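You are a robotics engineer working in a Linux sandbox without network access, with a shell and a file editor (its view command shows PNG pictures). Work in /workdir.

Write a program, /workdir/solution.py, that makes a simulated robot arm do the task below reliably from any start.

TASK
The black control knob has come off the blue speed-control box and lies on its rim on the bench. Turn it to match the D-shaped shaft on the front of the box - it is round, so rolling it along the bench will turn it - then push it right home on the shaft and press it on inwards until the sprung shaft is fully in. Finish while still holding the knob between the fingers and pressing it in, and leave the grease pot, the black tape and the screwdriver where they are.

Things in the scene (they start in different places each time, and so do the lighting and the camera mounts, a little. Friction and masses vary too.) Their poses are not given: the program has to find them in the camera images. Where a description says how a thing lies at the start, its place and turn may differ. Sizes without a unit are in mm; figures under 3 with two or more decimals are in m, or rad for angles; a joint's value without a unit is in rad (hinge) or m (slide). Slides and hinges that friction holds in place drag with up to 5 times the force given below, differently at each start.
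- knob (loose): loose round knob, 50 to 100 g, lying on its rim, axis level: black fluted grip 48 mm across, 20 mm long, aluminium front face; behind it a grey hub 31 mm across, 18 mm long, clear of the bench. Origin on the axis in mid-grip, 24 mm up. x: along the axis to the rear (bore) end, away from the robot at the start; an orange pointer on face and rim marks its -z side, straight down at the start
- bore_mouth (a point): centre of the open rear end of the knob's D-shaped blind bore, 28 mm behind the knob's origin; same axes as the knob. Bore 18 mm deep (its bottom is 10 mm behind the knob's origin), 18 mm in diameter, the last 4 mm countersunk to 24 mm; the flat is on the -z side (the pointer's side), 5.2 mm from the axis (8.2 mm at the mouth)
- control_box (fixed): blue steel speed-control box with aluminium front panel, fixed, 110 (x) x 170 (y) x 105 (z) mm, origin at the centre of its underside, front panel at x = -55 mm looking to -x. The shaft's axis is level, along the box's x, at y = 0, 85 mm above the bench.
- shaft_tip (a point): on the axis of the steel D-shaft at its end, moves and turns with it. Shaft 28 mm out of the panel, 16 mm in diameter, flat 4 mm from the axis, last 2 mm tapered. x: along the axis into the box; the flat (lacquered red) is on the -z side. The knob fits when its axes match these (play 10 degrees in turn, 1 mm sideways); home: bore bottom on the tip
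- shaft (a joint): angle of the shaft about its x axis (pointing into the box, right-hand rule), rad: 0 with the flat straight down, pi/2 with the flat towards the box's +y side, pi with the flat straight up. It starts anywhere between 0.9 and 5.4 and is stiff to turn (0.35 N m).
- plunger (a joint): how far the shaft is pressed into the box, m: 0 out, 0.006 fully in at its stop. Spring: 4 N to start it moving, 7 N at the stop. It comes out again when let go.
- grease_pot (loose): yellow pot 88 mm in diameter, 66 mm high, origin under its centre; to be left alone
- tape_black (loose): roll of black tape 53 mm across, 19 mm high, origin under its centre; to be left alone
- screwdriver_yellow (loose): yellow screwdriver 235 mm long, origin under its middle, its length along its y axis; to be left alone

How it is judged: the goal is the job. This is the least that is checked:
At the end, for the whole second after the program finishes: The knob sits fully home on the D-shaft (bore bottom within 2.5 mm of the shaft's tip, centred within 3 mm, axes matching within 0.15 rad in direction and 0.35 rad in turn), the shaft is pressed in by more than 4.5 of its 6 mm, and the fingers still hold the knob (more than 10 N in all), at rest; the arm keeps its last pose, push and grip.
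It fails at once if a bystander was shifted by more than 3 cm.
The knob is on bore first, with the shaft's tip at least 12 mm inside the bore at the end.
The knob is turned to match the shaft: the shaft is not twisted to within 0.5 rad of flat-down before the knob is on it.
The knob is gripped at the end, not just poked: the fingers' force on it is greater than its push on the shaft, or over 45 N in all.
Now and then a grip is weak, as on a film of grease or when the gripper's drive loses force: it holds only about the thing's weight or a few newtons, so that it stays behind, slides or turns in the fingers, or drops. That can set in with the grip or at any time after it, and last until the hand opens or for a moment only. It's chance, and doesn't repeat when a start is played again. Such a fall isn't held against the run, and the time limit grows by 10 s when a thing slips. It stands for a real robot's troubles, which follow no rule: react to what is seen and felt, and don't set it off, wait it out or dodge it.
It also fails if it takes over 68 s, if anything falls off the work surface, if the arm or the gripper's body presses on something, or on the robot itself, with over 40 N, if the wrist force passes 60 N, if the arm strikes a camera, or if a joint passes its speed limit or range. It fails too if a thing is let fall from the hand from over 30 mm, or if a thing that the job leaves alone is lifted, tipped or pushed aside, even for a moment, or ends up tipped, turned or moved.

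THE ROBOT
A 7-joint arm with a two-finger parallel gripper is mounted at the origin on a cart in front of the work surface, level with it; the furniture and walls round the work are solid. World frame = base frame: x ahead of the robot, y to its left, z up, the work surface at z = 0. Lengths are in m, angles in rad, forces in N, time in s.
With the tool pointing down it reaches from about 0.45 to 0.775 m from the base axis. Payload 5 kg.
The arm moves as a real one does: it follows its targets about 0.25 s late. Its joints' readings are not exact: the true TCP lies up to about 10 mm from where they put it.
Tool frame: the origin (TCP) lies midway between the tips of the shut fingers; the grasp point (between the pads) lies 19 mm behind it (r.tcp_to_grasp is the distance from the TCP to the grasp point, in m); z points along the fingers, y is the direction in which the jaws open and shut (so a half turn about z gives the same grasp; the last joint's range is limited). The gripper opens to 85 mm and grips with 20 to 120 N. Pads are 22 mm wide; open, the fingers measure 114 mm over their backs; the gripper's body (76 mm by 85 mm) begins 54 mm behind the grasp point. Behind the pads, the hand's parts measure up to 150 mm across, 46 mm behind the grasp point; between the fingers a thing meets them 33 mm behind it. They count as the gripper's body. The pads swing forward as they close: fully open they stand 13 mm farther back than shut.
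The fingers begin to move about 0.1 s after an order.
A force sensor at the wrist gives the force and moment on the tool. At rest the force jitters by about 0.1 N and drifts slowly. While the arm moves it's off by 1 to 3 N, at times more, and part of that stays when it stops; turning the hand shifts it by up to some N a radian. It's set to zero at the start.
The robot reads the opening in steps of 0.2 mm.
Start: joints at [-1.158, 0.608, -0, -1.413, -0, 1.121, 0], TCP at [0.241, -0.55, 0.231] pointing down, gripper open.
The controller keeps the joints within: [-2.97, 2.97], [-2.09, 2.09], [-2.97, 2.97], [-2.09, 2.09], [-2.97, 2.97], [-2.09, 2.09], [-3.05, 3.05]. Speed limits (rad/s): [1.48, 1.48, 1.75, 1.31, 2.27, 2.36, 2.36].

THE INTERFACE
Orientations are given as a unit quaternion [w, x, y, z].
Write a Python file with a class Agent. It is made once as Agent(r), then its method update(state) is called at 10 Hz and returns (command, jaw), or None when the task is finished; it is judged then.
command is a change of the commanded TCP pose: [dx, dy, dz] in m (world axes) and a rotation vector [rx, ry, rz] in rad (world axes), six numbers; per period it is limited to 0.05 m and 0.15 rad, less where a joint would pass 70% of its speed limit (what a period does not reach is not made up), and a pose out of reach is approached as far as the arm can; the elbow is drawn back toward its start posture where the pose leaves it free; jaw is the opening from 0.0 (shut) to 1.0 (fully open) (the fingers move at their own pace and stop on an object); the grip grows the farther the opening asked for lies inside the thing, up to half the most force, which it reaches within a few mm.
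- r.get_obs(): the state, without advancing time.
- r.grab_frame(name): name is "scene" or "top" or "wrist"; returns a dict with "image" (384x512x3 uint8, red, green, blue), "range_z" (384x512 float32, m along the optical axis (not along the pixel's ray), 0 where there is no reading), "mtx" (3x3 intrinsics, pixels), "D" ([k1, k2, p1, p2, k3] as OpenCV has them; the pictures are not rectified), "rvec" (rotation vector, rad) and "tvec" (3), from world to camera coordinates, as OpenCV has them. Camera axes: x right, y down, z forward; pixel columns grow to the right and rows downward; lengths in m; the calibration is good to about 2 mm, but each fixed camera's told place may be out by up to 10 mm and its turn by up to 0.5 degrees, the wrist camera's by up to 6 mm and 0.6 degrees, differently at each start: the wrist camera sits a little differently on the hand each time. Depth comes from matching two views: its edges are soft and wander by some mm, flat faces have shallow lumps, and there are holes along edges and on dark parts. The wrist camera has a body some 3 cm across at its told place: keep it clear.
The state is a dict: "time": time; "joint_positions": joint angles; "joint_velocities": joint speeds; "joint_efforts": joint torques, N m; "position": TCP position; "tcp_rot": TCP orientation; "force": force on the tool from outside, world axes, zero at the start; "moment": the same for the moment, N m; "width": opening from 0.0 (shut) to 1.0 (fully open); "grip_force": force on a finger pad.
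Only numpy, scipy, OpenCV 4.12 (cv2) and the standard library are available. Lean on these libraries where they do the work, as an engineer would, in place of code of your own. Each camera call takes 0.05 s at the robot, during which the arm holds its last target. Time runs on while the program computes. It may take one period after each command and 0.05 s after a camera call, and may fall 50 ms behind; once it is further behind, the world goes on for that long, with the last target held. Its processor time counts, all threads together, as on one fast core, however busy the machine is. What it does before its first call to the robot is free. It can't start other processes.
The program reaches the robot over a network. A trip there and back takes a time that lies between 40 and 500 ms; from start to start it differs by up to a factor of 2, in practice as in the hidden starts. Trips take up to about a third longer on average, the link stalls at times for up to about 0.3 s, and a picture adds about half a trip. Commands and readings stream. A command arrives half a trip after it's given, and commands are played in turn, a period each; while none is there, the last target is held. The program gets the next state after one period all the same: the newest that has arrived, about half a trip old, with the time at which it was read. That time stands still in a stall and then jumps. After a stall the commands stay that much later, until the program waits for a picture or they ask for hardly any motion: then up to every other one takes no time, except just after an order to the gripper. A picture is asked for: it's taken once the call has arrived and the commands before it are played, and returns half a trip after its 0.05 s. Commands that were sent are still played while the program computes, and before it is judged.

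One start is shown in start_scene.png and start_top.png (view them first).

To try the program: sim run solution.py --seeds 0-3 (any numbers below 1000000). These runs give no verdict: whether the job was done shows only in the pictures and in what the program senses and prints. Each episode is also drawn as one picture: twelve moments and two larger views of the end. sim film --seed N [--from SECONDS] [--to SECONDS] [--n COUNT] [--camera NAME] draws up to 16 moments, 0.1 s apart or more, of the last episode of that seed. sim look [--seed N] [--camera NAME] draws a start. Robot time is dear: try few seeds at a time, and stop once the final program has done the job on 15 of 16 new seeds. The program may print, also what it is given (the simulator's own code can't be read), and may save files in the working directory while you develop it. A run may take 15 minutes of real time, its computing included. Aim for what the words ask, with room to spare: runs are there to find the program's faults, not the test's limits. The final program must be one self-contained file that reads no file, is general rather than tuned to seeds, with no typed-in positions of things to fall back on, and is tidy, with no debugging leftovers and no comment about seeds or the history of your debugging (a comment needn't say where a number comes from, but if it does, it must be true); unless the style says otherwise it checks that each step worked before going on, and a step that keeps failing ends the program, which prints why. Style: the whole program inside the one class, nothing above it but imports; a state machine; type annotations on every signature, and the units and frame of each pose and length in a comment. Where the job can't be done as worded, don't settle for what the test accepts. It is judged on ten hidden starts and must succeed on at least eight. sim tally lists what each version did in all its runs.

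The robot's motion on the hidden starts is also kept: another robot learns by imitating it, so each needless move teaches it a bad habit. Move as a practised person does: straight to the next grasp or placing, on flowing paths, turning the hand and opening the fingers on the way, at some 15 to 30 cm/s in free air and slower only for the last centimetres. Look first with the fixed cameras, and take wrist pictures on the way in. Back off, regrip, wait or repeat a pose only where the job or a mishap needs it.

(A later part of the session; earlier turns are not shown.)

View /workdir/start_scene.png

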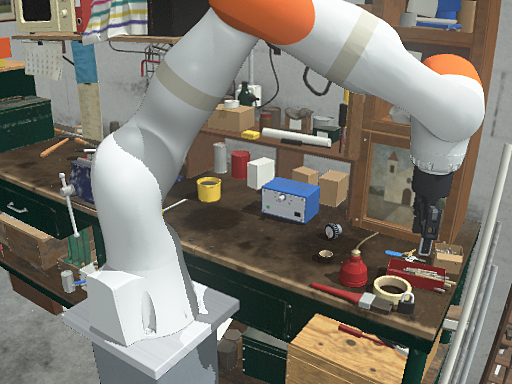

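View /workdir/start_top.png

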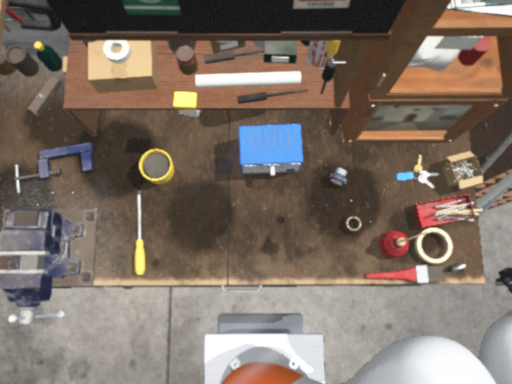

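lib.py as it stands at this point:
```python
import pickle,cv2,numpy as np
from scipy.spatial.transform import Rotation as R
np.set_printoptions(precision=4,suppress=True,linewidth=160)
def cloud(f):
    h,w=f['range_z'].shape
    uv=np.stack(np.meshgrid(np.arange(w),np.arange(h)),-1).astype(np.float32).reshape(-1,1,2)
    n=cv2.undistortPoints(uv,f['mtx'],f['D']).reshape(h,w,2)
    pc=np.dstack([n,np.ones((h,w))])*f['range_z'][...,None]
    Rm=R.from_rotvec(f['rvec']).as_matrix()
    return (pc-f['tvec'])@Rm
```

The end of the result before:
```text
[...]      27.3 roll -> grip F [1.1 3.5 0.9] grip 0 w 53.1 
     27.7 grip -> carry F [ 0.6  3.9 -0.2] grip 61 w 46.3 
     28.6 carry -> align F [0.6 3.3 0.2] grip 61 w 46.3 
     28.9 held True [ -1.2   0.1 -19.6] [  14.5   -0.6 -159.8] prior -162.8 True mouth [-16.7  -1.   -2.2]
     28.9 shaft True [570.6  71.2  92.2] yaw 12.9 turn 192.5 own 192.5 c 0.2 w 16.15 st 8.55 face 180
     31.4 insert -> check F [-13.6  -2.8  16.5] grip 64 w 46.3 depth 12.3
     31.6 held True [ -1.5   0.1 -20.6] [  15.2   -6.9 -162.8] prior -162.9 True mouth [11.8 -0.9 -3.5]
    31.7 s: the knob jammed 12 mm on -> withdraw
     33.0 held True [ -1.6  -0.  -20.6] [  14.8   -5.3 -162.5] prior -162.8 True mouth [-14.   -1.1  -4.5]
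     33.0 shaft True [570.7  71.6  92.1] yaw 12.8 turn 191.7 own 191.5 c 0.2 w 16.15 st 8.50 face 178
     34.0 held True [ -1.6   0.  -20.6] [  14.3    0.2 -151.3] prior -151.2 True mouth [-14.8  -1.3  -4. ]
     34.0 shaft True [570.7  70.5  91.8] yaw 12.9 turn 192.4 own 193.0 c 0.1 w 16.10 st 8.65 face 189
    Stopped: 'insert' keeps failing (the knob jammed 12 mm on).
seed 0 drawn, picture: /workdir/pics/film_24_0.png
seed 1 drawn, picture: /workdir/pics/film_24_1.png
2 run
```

```bash
cd /workdir; cat > lg.py <<'E'
from lib import *
import sys
np.set_printoptions(precision=1)
fr,log=pickle.load(open(f'run/s{sys.argv[1]}.pkl','rb'));t0,t1=map(float,sys.argv[2:4]);n=int(sys.argv[4]) if len(sys.argv)>4 else 1
lim=np.array([1.48,1.48,1.75,1.31,2.27,2.36,2.36])
for l in [l for l in log if not isinstance(l,str) and t0<=l['time']<=t1][::n]:
    v=abs(l['joint_velocities'])/lim
    print('%.2f %-8s'%(l['time'],l['state'][:8]),l['position']*1000,(l['position']-l['target'][:3,3])*1000,'q4 %.2f v%d %.2f'%(l['joint_positions'][3],v.argmax()+1,v.max()),'F',(l['force']-l['zero'])@l['shaft'][:3,:3],'d %.1f %.1f w %.1f g %.2f'%(l['depth']*1000,l['cdepth']*1000,l['width']*85,l['grip_force']))
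E
python3 lg.py 1 0 11.2; python3 lg.py 0 11 14.5
```

```text
0.00 view_sha [ 240.7 -549.6  231.3] [-2.7 -4.6  1.2] q4 -1.41 v3 0.00 F [0. 0. 0.] d -441.2 -437.3 w 85.0 g 0.00
0.53 view_sha [ 240.7 -549.6  231.3] [ -8.  -13.7   3.5] q4 -1.41 v6 0.00 F [ 0.2 -0.1 -0.1] d -441.2 -429.6 w 85.0 g 0.00
0.62 view_sha [ 240.9 -549.4  231.3] [-15.7 -27.1   6.9] q4 -1.41 v4 0.02 F [ 0.1 -0.  -0.1] d -441.0 -417.9 w 85.0 g 0.00
0.72 view_sha [ 242.  -547.5  230.8] [-25.3 -43.5  11.1] q4 -1.42 v4 0.06 F [-0.7 -0.6 -1. ] d -439.4 -402.4 w 85.0 g 0.00
0.82 view_sha [ 244.9 -542.5  229.5] [-35.6 -61.3  15.6] q4 -1.43 v4 0.11 F [-0.7 -0.6 -0. ] d -435.1 -383.0 w 85.0 g 0.00
0.93 view_sha [ 250.1 -533.8  227.2] [-43.7 -75.4  19.1] q4 -1.45 v4 0.17 F [-1.2 -0.3 -0.3] d -427.6 -363.6 w 85.0 g 0.00
1.02 view_sha [ 257.6 -521.2  224. ] [-49.4 -85.6  21.6] q4 -1.47 v4 0.22 F [-1.1 -0.7  0.1] d -416.6 -344.3 w 85.0 g 0.00
1.12 view_sha [ 267.4 -504.9  219.7] [-52.9 -92.1  23.1] q4 -1.51 v4 0.27 F [-0.8 -0.3 -0.2] d -402.4 -325.0 w 85.0 g 0.00
1.23 view_sha [ 279.1 -485.5  214.6] [-54.5 -95.4  23.9] q4 -1.54 v4 0.28 F [-0.8  0.1  0.2] d -385.5 -305.7 w 85.0 g 0.00
1.32 view_sha [ 291.7 -464.3  209.2] [-55.2 -97.1  24.2] q4 -1.58 v4 0.27 F [0.6 0.4 0.6] d -367.3 -286.5 w 85.0 g 0.00
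1.43 view_sha [ 304.6 -442.3  203.5] [-55.5 -97.9  24.3] q4 -1.62 v4 0.26 F [ 2.4  0.5 -0.7] d -348.5 -267.4 w 85.0 g 0.00
1.52 view_sha [ 317.8 -419.9  197.8] [-55.6 -98.2  24.4] q4 -1.65 v4 0.24 F [0.7 0.3 0.4] d -329.4 -248.3 w 85.0 g 0.00
1.62 view_sha [ 330.9 -397.5  192.1] [-55.8 -98.6  24.5] q4 -1.68 v4 0.21 F [ 0.2  1.6 -0.8] d -310.3 -229.3 w 85.0 g 0.00
1.73 view_sha [ 343.7 -375.5  186.5] [-56.2 -99.4  24.7] q4 -1.70 v4 0.19 F [-0.5  0.4 -0.1] d -291.8 -210.3 w 85.0 g 0.00
1.82 view_sha [ 356.7 -353.2  180.8] [-56.5 -99.9  24.8] q4 -1.73 v4 0.16 F [1.3 1.3 1.5] d -273.0 -191.4 w 85.0 g 0.00
1.93 view_sha [ 369.9 -330.7  175.1] [ -56.6 -100.2   24.8] q4 -1.75 v3 0.14 F [1.5 0.2 0.5] d -254.1 -172.6 w 85.0 g 0.00
2.02 view_sha [ 383.1 -308.   169.3] [ -56.7 -100.3   24.8] q4 -1.76 v3 0.14 F [ 0.4  0.7 -0.4] d -235.2 -153.9 w 85.0 g 0.00
2.12 view_sha [ 396.3 -285.3  163.5] [ -56.8 -100.4   24.9] q4 -1.78 v3 0.14 F [0.8 2.3 0.3] d -216.3 -135.2 w 85.0 g 0.00
2.23 view_sha [ 409.6 -262.6  157.8] [ -56.8 -100.5   24.9] q4 -1.79 v1 0.15 F [ 3.2  1.4 -0.1] d -197.4 -116.7 w 85.0 g 0.00
2.33 view_sha [ 422.8 -239.9  152. ] [ -56.8 -100.6   24.9] q4 -1.79 v1 0.16 F [1.6 0.9 0.8] d -178.6 -98.2 w 85.0 g 0.00
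2.42 view_sha [ 436.  -217.1  146.2] [ -56.8 -100.5   24.9] q4 -1.79 v1 0.17 F [0.9 0.4 0.2] d -159.9 -79.8 w 85.0 g 0.00
2.52 view_sha [ 449.3 -194.4  140.5] [ -56.8 -100.6   25. ] q4 -1.79 v1 0.18 F [0.9 2.3 1.4] d -141.2 -61.5 w 85.0 g 0.00
2.62 view_sha [ 461.5 -173.6  135.2] [ -58.  -102.6   25.5] q4 -1.79 v1 0.19 F [2.  1.5 2. ] d -124.2 -43.3 w 85.0 g 0.00
2.73 view_sha [ 475.8 -148.9  129. ] [-54.7 -97.   24.1] q4 -1.78 v1 0.20 F [ 1.2 -0.1  1. ] d -104.2 -28.1 w 85.0 g 0.00
2.83 view_sha [ 489.1 -126.1  123.2] [-50.  -88.8  22.1] q4 -1.76 v1 0.21 F [1.  1.2 1. ] d -85.7 -16.6 w 85.0 g 0.00
2.92 view_sha [ 502.3 -103.4  117.5] [-42.6 -76.1  18.9] q4 -1.74 v1 0.22 F [0.7 1.7 0.8] d -67.5 -8.7 w 85.0 g 0.00
3.02 view_sha [514.7 -81.8 112.2] [-33.3 -59.9  14.9] q4 -1.72 v1 0.21 F [1.8 1.1 0.2] d -50.3 -4.4 w 85.0 g 0.00
3.12 view_sha [524.8 -64.2 107.8] [-23.7 -43.1  10.8] q4 -1.70 v1 0.19 F [2.5 1.6 0.4] d -36.5 -3.7 w 85.0 g 0.00
3.23 view_sha [534.3 -47.1 103.6] [-14.2 -26.    6.5] q4 -1.68 v1 0.15 F [ 3.   2.4 -0.6] d -23.3 -3.7 w 85.0 g 0.00
3.33 view_sha [540.6 -35.6 100.7] [ -7.9 -14.5   3.7] q4 -1.66 v1 0.11 F [ 1.9  3.  -0.2] d -14.6 -3.7 w 85.0 g 0.00
3.42 view_kno [544.5 -28.5  98.9] [-2.1 -7.7  1.3] q4 -1.65 v1 0.07 F [2.7 2.7 0.4] d -14.6 -15.1 w 85.0 g 0.00
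3.72 view_kno [548.1 -21.9  97.2] [ 5.1 -1.9 -1.5] q4 -1.65 v1 0.02 F [1.3 2.  0.3] d -14.0 -18.7 w 85.0 g 0.00
3.83 view_kno [548.2 -21.5  97.1] [10.7 -2.6 -3.4] q4 -1.65 v1 0.03 F [ 1.6  1.6 -0.2] d -13.8 -24.1 w 85.0 g 0.00
3.92 view_kno [547.7 -21.2  97.2] [15.7 -3.3 -5. ] q4 -1.65 v4 0.10 F [ 1.3  1.8 -0.2] d -14.2 -29.6 w 85.0 g 0.00
4.03 view_kno [545.8 -20.6  97.4] [19.2 -3.7 -6.5] q4 -1.68 v4 0.23 F [ 0.8  1.4 -0.2] d -16.0 -35.2 w 85.0 g 0.00
4.12 view_kno [542.4 -19.6  97.8] [21.3 -3.8 -7.8] q4 -1.71 v4 0.33 F [1.4 1.1 0.4] d -19.2 -41.0 w 85.0 g 0.00
4.22 view_kno [538.1 -18.4  98.3] [22.5 -3.8 -9.1] q4 -1.76 v1 0.42 F [1.5 1.1 0.5] d -23.3 -46.8 w 85.0 g 0.00
4.32 view_kno [532.6 -17.4  98.9] [21.7 -3.6 -9.9] q4 -1.80 v1 0.54 F [2.  1.5 0.3] d -28.7 -51.8 w 85.0 g 0.00
4.42 view_kno [527.1 -16.6  99.8] [18.9 -3.3 -9.9] q4 -1.84 v1 0.62 F [1.7 1.8 1.2] d -34.3 -54.8 w 85.0 g 0.00
4.53 view_kno [521.5 -15.9 101.1] [14.2 -2.7 -8.9] q4 -1.88 v1 0.67 F [2.7 2.4 1. ] d -40.1 -55.7 w 85.0 g 0.00
4.62 view_kno [517.  -15.2 102.4] [ 9.6 -2.1 -7.6] q4 -1.90 v1 0.65 F [2.3 2.1 0.7] d -45.0 -55.7 w 85.0 g 0.00
4.72 view_kno [513.4 -14.5 104.1] [ 6.1 -1.3 -5.9] q4 -1.92 v1 0.53 F [1.6 2.5 0.9] d -48.8 -55.7 w 85.0 g 0.00
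4.82 roll     [511.4 -13.9 105.7] [ 4.1 -1.3  1. ] q4 -1.93 v1 0.36 F [1.5 3.1 0.3] d -53.0 -55.5 w 85.0 g 0.00
5.11 roll     [509.5 -13.6 108.1] [ 2.4 -1.7 13. ] q4 -1.94 v1 0.05 F [1.6 2.1 0.6] d -53.3 -55.2 w 85.0 g 0.00
5.21 roll     [509.4 -13.5 108. ] [ 2.5 -2.3 25.2] q4 -1.94 v1 0.01 F [1.8 2.1 0.9] d -53.4 -54.9 w 83.6 g 0.00
5.31 roll     [509.3 -13.4 106.1] [ 2.6 -3.  38.5] q4 -1.95 v2 0.04 F [1.2 2.4 1.2] d -53.4 -54.6 w 70.7 g 0.00
5.40 roll     [509.3 -13.  102. ] [ 2.8 -3.3 52.4] q4 -1.95 v2 0.08 F [1.1 1.8 1. ] d -53.2 -54.4 w 64.1 g 0.00
5.51 roll     [509.2 -12.6  93.7] [ 2.6 -3.9 57.8] q4 -1.95 v2 0.13 F [1.6 2.2 1.4] d -53.0 -53.9 w 63.9 g 0.00
5.61 roll     [509.1 -12.   82.7] [ 2.  -5.8 56.6] q4 -1.95 v2 0.18 F [1.4 2.9 1.1] d -52.6 -52.9 w 63.9 g 0.00
5.71 roll     [509.  -11.3  69. ] [ 1.1 -9.1 49.7] q4 -1.95 v2 0.21 F [ 0.9  2.2 -0.5] d -52.3 -51.2 w 63.9 g 0.00
5.81 roll     [508.9 -10.5  54.4] [ -0.2 -13.8  39.2] q4 -1.95 v2 0.21 F [ 0.8  2.2 -0.1] d -52.0 -48.8 w 63.9 g 0.00
5.90 roll     [509.1  -9.2  42.5] [ -1.5 -19.7  28.5] q4 -1.95 v2 0.18 F [ 0.9  2.8 -0.1] d -51.5 -45.7 w 63.9 g 0.00
6.01 roll     [509.4  -6.6  30.9] [ -2.8 -24.9  17. ] q4 -1.95 v2 0.14 F [1.1 2.2 0.1] d -50.5 -42.4 w 53.3 g 0.00
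6.11 roll     [510.   -2.9  23.1] [ -3.9 -29.    9.1] q4 -1.94 v2 0.10 F [ 1.3  2.9 -0. ] d -49.0 -39.0 w 53.1 g 0.00
6.20 roll     [510.9   1.7  18.2] [ -4.6 -32.2   4.3] q4 -1.94 v1 0.10 F [1.1 2.8 0.3] d -47.1 -35.7 w 53.1 g 0.00
6.30 roll     [512.2   7.9  15.2] [ -5.  -33.9   1.2] q4 -1.94 v1 0.12 F [ 1.5  2.  -0.2] d -44.5 -32.3 w 53.1 g 0.04
6.41 roll     [513.7  15.5  13.6] [ -4.8 -33.1  -0.4] q4 -1.93 v1 0.13 F [1.5 2.5 0.9] d -41.2 -29.4 w 53.1 g 0.04
6.51 roll     [515.3  22.9  12.9] [ -4.3 -30.8  -1. ] q4 -1.92 v1 0.14 F [1.7 1.9 0.4] d -38.0 -27.2 w 53.1 g 0.02
6.61 roll     [516.9  30.6  12.6] [ -3.5 -26.8  -1.4] q4 -1.92 v1 0.13 F [1.3 2.5 0. ] d -34.7 -25.6 w 53.1 g 0.02
6.71 roll     [518.4  38.   12.4] [ -2.4 -21.4  -1.5] q4 -1.91 v1 0.12 F [0.4 1.8 1.4] d -31.5 -24.7 w 53.1 g 0.01
6.81 roll     [519.8  44.6  12.4] [ -1.1 -15.3  -1.6] q4 -1.91 v1 0.11 F [ 1.6  3.  -0.3] d -28.7 -24.5 w 53.1 g 0.00
6.91 roll     [520.9  50.   12.4] [-0.  -9.9 -1.6] q4 -1.90 v1 0.08 F [1.1 2.6 0.2] d -26.4 -24.5 w 53.1 g 0.00
7.01 grip     [521.7  54.1  12.3] [ 0.9 -5.8 -2.3] q4 -1.90 v1 0.06 F [1.4 2.4 0.5] d -26.9 -26.8 w 53.1 g 0.00
7.11 grip     [522.2  56.7  12.3] [ 1.4 -3.2 -2.3] q4 -1.89 v1 0.03 F [1.6 3.1 0.7] d -25.8 -26.8 w 53.1 g 0.00
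7.20 grip     [522.6  58.   12.4] [ 1.8 -1.9 -2.2] q4 -1.89 v1 0.02 F [1.2 2.5 0.3] d -25.2 -26.8 w 53.1 g 0.00
7.31 carry    [522.7  58.7  12.6] [ 1.9 -1.2 -6.6] q4 -1.89 v7 0.01 F [-1.6 -1.   8.1] d -24.9 -26.8 w 46.0 g 60.12
7.41 carry    [522.7  59.   12.8] [  1.8  -0.8 -15.4] q4 -1.89 v7 0.01 F [1.2 1.8 0.7] d -24.8 -26.6 w 46.0 g 61.27
7.51 carry    [522.7  59.3  13. ] [  0.9  -0.4 -26.8] q4 -1.89 v2 0.01 F [ 1.   2.2 -0.3] d -24.8 -25.4 w 46.0 g 61.38
7.61 carry    [522.6  59.4  14.6] [ -0.7  -0.  -34.8] q4 -1.89 v2 0.04 F [ 1.2  2.6 -1. ] d -24.8 -23.3 w 46.0 g 61.39
7.71 carry    [522.6  59.5  18.9] [ -2.7   0.5 -38.5] q4 -1.89 v2 0.09 F [ 1.6  2.5 -0.8] d -24.7 -20.7 w 46.0 g 61.39
7.81 carry    [523.   59.5  26.2] [ -4.4   1.  -39.3] q4 -1.89 v2 0.12 F [1.1 3.2 0.1] d -24.2 -18.3 w 46.0 g 61.39
7.91 carry    [523.9  59.5  34.9] [ -5.    1.4 -36.3] q4 -1.89 v7 0.19 F [1.1 2.6 0.3] d -23.0 -16.8 w 46.0 g 61.39
8.01 carry    [525.   59.4  43.5] [ -4.6   1.4 -30.7] q4 -1.89 v7 0.28 F [0.8 3.7 0.4] d -21.3 -16.1 w 46.0 g 61.37
8.10 carry    [526.5  59.2  51.2] [ -3.2   1.2 -23.3] q4 -1.88 v7 0.32 F [0.8 3.4 0.4] d -19.4 -16.0 w 46.0 g 61.37
8.21 carry    [528.3  58.7  59.3] [ -1.4   0.7 -15.2] q4 -1.87 v7 0.30 F [ 1.7  4.  -1. ] d -17.3 -16.0 w 46.0 g 61.37
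8.31 carry    [529.7  58.3  65.2] [ 0.   0.3 -9.3] q4 -1.87 v7 0.22 F [1.1 4.  0.7] d -15.8 -16.0 w 46.0 g 61.37
8.41 carry    [530.7  57.9  69. ] [ 1.  -0.1 -5.5] q4 -1.86 v7 0.13 F [1.9 3.3 0.4] d -14.9 -16.0 w 46.0 g 61.37
8.51 insert   [531.1  57.7  71.1] [ 0.2 -0.7 -3.6] q4 -1.86 v7 0.07 F [ 0.2 -0.2  0.3] d -19.2 -19.7 w 46.0 g 61.38
8.79 insert   [531.5  57.5  72.7] [-2.  -1.7 -2.1] q4 -1.86 v7 0.01 F [0.2 0.4 0.1] d -19.2 -17.1 w 46.0 g 61.39
8.88 insert   [531.6  57.5  72.8] [-5.7 -2.9 -2.2] q4 -1.86 v1 0.02 F [-0.2  0.   0.1] d -19.2 -13.1 w 46.0 g 61.39
8.99 insert   [532.1  57.6  72.9] [-9.  -4.  -2.4] q4 -1.85 v1 0.08 F [-0.1  0.  -0.1] d -18.6 -9.0 w 46.0 g 61.39
9.09 insert   [533.4  58.   72.9] [-10.9  -4.7  -2.6] q4 -1.85 v1 0.16 F [-0.3 -0.3 -0.2] d -17.3 -5.7 w 46.0 g 61.39
9.19 insert   [535.6  58.7  73. ] [-10.6  -4.6  -2.7] q4 -1.84 v1 0.24 F [ 0.1 -0.1  0.6] d -15.0 -3.7 w 46.0 g 61.38
9.29 insert   [538.5  59.6  73. ] [-8.3 -3.9 -2.7] q4 -1.84 v1 0.27 F [0.2 1.  0.2] d -11.9 -3.0 w 46.0 g 61.38
9.39 insert   [541.6  60.7  73.2] [-7.1 -3.2 -2.6] q4 -1.83 v1 0.25 F [-0.1  0.2 -0.2] d -8.5 -1.0 w 46.0 g 61.38
9.49 insert   [544.4  61.7  73.5] [-6.3 -2.7 -2.3] q4 -1.82 v1 0.20 F [ 0.1  0.3 -0.1] d -5.6 1.0 w 46.0 g 61.38
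9.59 insert   [546.5  62.4  73.7] [-5.7 -2.3 -2. ] q4 -1.81 v1 0.13 F [0.  0.2 0.4] d -3.4 2.5 w 46.0 g 61.38
9.69 insert   [548.3  62.9  73.9] [-5.3 -2.2 -1.8] q4 -1.81 v1 0.07 F [ 0.5 -0.1  0.2] d -1.5 4.0 w 46.0 g 61.38
9.79 insert   [550.1  63.3  74. ] [-5.3 -2.1 -1.7] q4 -1.80 v4 0.04 F [-0.1 -0.5  0.5] d 0.3 5.8 w 46.0 g 61.38
9.88 insert   [551.7  63.7  74.1] [-5.3 -2.2 -1.7] q4 -1.80 v4 0.04 F [-0.  -0.4  0.1] d 1.9 7.4 w 46.0 g 61.39
9.99 insert   [553.4  64.1  74.1] [-5.3 -2.2 -1.6] q4 -1.79 v4 0.04 F [-0.3 -0.3 -0.4] d 3.7 9.2 w 46.0 g 61.39
10.08 insert   [554.9  64.5  74.1] [-5.3 -2.1 -1.6] q4 -1.79 v4 0.04 F [-0.5 -0.1  0.5] d 5.2 10.7 w 46.0 g 61.37
10.19 insert   [556.3  64.8  74. ] [-3.9 -1.7 -1.7] q4 -1.78 v4 0.04 F [-4.3  1.3  1.7] d 6.7 10.7 w 46.0 g 61.33
10.29 insert   [557.9  65.2  74. ] [-2.3 -1.4 -1.7] q4 -1.78 v4 0.04 F [-4.7  0.7  1.8] d 8.3 10.7 w 46.0 g 61.34
10.39 insert   [559.4  65.6  74. ] [-1.2 -1.1 -1.8] q4 -1.77 v4 0.03 F [-5.9  1.2  1.8] d 9.9 11.2 w 46.0 g 61.34
10.49 insert   [560.4  65.8  74. ] [-1.2 -0.4 -0.1] q4 -1.77 v4 0.02 F [-6.3  1.6  1.9] d 11.0 12.0 w 46.0 g 61.35
10.59 insert   [561.   65.9  73.9] [-1.1 -0.4 -0.1] q4 -1.76 v4 0.01 F [-6.6  1.8  2. ] d 11.6 12.5 w 46.0 g 61.35
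10.69 insert   [561.4  66.1  73.9] [-1.1 -0.4 -0.2] q4 -1.76 v4 0.01 F [-6.9  1.8  2.6] d 12.0 12.9 w 46.0 g 61.37
10.79 insert   [561.8  66.   73.4] [-0.6 -0.4 -0.4] q4 -1.76 v2 0.01 F [-10.3   3.6   6.4] d 12.4 12.9 w 46.0 g 61.66
10.89 insert   [562.2  66.   72.8] [-0.1 -0.4 -0.6] q4 -1.76 v2 0.01 F [-14.7   5.4  10.2] d 12.8 12.7 w 46.0 g 62.05
10.99 check    [562.4  66.   72.5] [ 0.2 -0.3 -1. ] q4 -1.76 v4 0.01 F [-16.2   7.7  10.8] d 14.3 12.7 w 46.0 g 62.41
11.23 insert   [534.9 -21.1  75.7] [-4.1  0.1 -0.8] q4 -1.86 v1 0.01 F [-0.2  0.7  0.1] d -15.3 -11.3 w 46.0 g 61.37
11.33 insert   [535.  -21.1  75.7] [-8.  -0.1 -1.4] q4 -1.86 v7 0.01 F [-0.4  0.3 -0. ] d -15.2 -7.5 w 46.0 g 61.38
11.43 insert   [535.3 -21.2  75.8] [-10.6  -0.3  -1.8] q4 -1.86 v1 0.04 F [-0.4  0.3 -0.1] d -14.9 -4.7 w 46.0 g 61.38
11.53 insert   [536.2 -21.3  75.9] [-11.2  -0.4  -2. ] q4 -1.85 v1 0.13 F [-0.6 -0.3  0.3] d -14.0 -3.2 w 46.0 g 61.38
11.63 insert   [538.  -21.3  76. ] [-9.6 -0.4 -1.9] q4 -1.84 v1 0.21 F [-0.5 -0.3  1.1] d -12.2 -3.0 w 46.0 g 61.38
11.73 insert   [540.6 -21.1  76.3] [-9.   0.3 -1.6] q4 -1.83 v1 0.23 F [ 0.3 -0.   0.1] d -9.7 -1.0 w 46.0 g 61.38
11.83 insert   [543.1 -21.   76.7] [-8.4  0.9 -1.2] q4 -1.82 v1 0.19 F [-0.3  0.1 -0.2] d -7.3 1.0 w 46.0 g 61.38
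11.93 insert   [545.1 -20.8  77.1] [-7.8  1.4 -0.8] q4 -1.81 v1 0.11 F [0.3 0.2 0.1] d -5.4 2.5 w 46.0 g 61.38
12.03 insert   [546.6 -20.8  77.5] [-6.4  1.4 -0.4] q4 -1.80 v1 0.05 F [-0.3 -0.1 -0.2] d -4.0 2.5 w 46.0 g 61.38
12.13 insert   [548.3 -21.1  77.7] [-5.4  1.2 -0.2] q4 -1.79 v4 0.05 F [-0.2  0.1 -0.1] d -2.3 3.2 w 46.0 g 61.38
12.22 insert   [549.8 -21.5  77.8] [-5.4  1.2 -0.1] q4 -1.79 v4 0.04 F [-0.4  0.3  0.4] d -0.7 4.8 w 46.0 g 61.38
12.33 insert   [551.3 -21.8  77.8] [-5.3  1.3 -0.1] q4 -1.78 v4 0.03 F [0.  0.5 0.6] d 0.8 6.3 w 46.0 g 61.38
12.43 insert   [552.2 -22.   77.9] [-5.3  1.3 -0.1] q4 -1.78 v4 0.02 F [-0.3  0.4 -0. ] d 1.7 7.2 w 46.0 g 61.38
12.52 insert   [552.9 -22.2  77.9] [-5.3  1.3 -0. ] q4 -1.78 v4 0.02 F [-0.1  0.4 -0.1] d 2.4 7.9 w 46.0 g 61.38
12.62 insert   [554.1 -22.5  77.9] [-5.4  1.3 -0. ] q4 -1.77 v4 0.03 F [-0.2  0.2  0.3] d 3.6 9.1 w 46.0 g 61.38
12.72 insert   [555.3 -22.8  77.9] [-5.3  1.3 -0.1] q4 -1.77 v4 0.03 F [-0.2  0.2  0.4] d 4.9 10.4 w 46.0 g 61.38
12.82 insert   [556.3 -23.   77.9] [-5.3  1.3 -0. ] q4 -1.77 v4 0.02 F [-0.1  0.1 -0. ] d 5.9 11.4 w 46.0 g 61.38
12.91 insert   [557.1 -23.2  77.9] [-5.3  1.3 -0. ] q4 -1.76 v4 0.02 F [-0.1 -0.   0.1] d 6.8 12.3 w 46.0 g 61.38
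13.03 insert   [558.3 -23.5  77.9] [-5.4  1.3 -0. ] q4 -1.76 v4 0.03 F [ 0.1 -0.3  0.1] d 8.0 13.5 w 46.0 g 61.38
13.13 insert   [559.4 -23.7  77.9] [-5.3  1.3 -0. ] q4 -1.76 v4 0.03 F [-0.2  0.1  0.6] d 9.1 14.6 w 46.0 g 61.38
13.22 insert   [560.4 -24.   77.9] [-5.3  1.3 -0. ] q4 -1.75 v4 0.02 F [-0.2 -0.3  0.4] d 10.2 15.7 w 46.0 g 61.38
13.33 insert   [561.4 -24.2  77.9] [-5.3  1.3 -0.1] q4 -1.75 v4 0.03 F [-0.3 -0.   0.2] d 11.2 16.7 w 46.0 g 61.38
13.41 insert   [562.2 -24.4  77.9] [-5.4  1.3 -0. ] q4 -1.75 v4 0.02 F [-0.2 -0.1  0.1] d 12.0 17.5 w 46.0 g 61.38
13.53 insert   [563.6 -24.8  77.9] [-5.3  1.3 -0. ] q4 -1.74 v4 0.03 F [-0.3  0.4 -0. ] d 13.4 18.9 w 46.0 g 61.38
13.62 insert   [564.4 -24.9  77.9] [-5.3  1.3 -0. ] q4 -1.74 v4 0.03 F [-0.3  0.2  0.1] d 14.3 19.8 w 46.0 g 61.38
13.73 insert   [565.7 -25.2  77.9] [-5.3  1.3 -0. ] q4 -1.74 v4 0.02 F [-0.1  0.2  0.4] d 15.6 21.1 w 46.0 g 61.38
13.82 insert   [566.5 -25.5  77.9] [-5.4  1.3 -0. ] q4 -1.73 v4 0.03 F [-0.3 -0.   0.3] d 16.5 22.0 w 46.0 g 61.38
13.93 insert   [567.6 -25.7  77.9] [-5.3  1.3 -0. ] q4 -1.73 v4 0.03 F [-0.1 -0.2  0.5] d 17.5 23.0 w 46.0 g 61.38
14.03 insert   [568.4 -26.   77.8] [-4.5  1.1 -0.1] q4 -1.73 v4 0.02 F [-4.6  0.4  1.7] d 18.4 23.0 w 46.0 g 61.43
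14.13 insert   [569.5 -26.2  77.8] [-3.4  0.8 -0.2] q4 -1.72 v4 0.02 F [-4.8  0.5  2.5] d 19.5 23.0 w 46.0 g 61.45
14.22 insert   [570.3 -26.4  77.8] [-2.6  0.6 -0.2] q4 -1.72 v4 0.02 F [-5.2  0.2  3.1] d 20.3 23.0 w 46.0 g 61.49
14.32 insert   [571.3 -26.6  77.8] [-1.6  0.4 -0.2] q4 -1.72 v4 0.02 F [-5.5  0.4  3.2] d 21.4 23.0 w 46.0 g 61.53
14.43 insert   [571.9 -26.8  77.8] [-1.2  0.3 -0.2] q4 -1.72 v3 0.01 F [-5.8 -0.1  3.1] d 22.0 23.3 w 46.0 g 61.56
```

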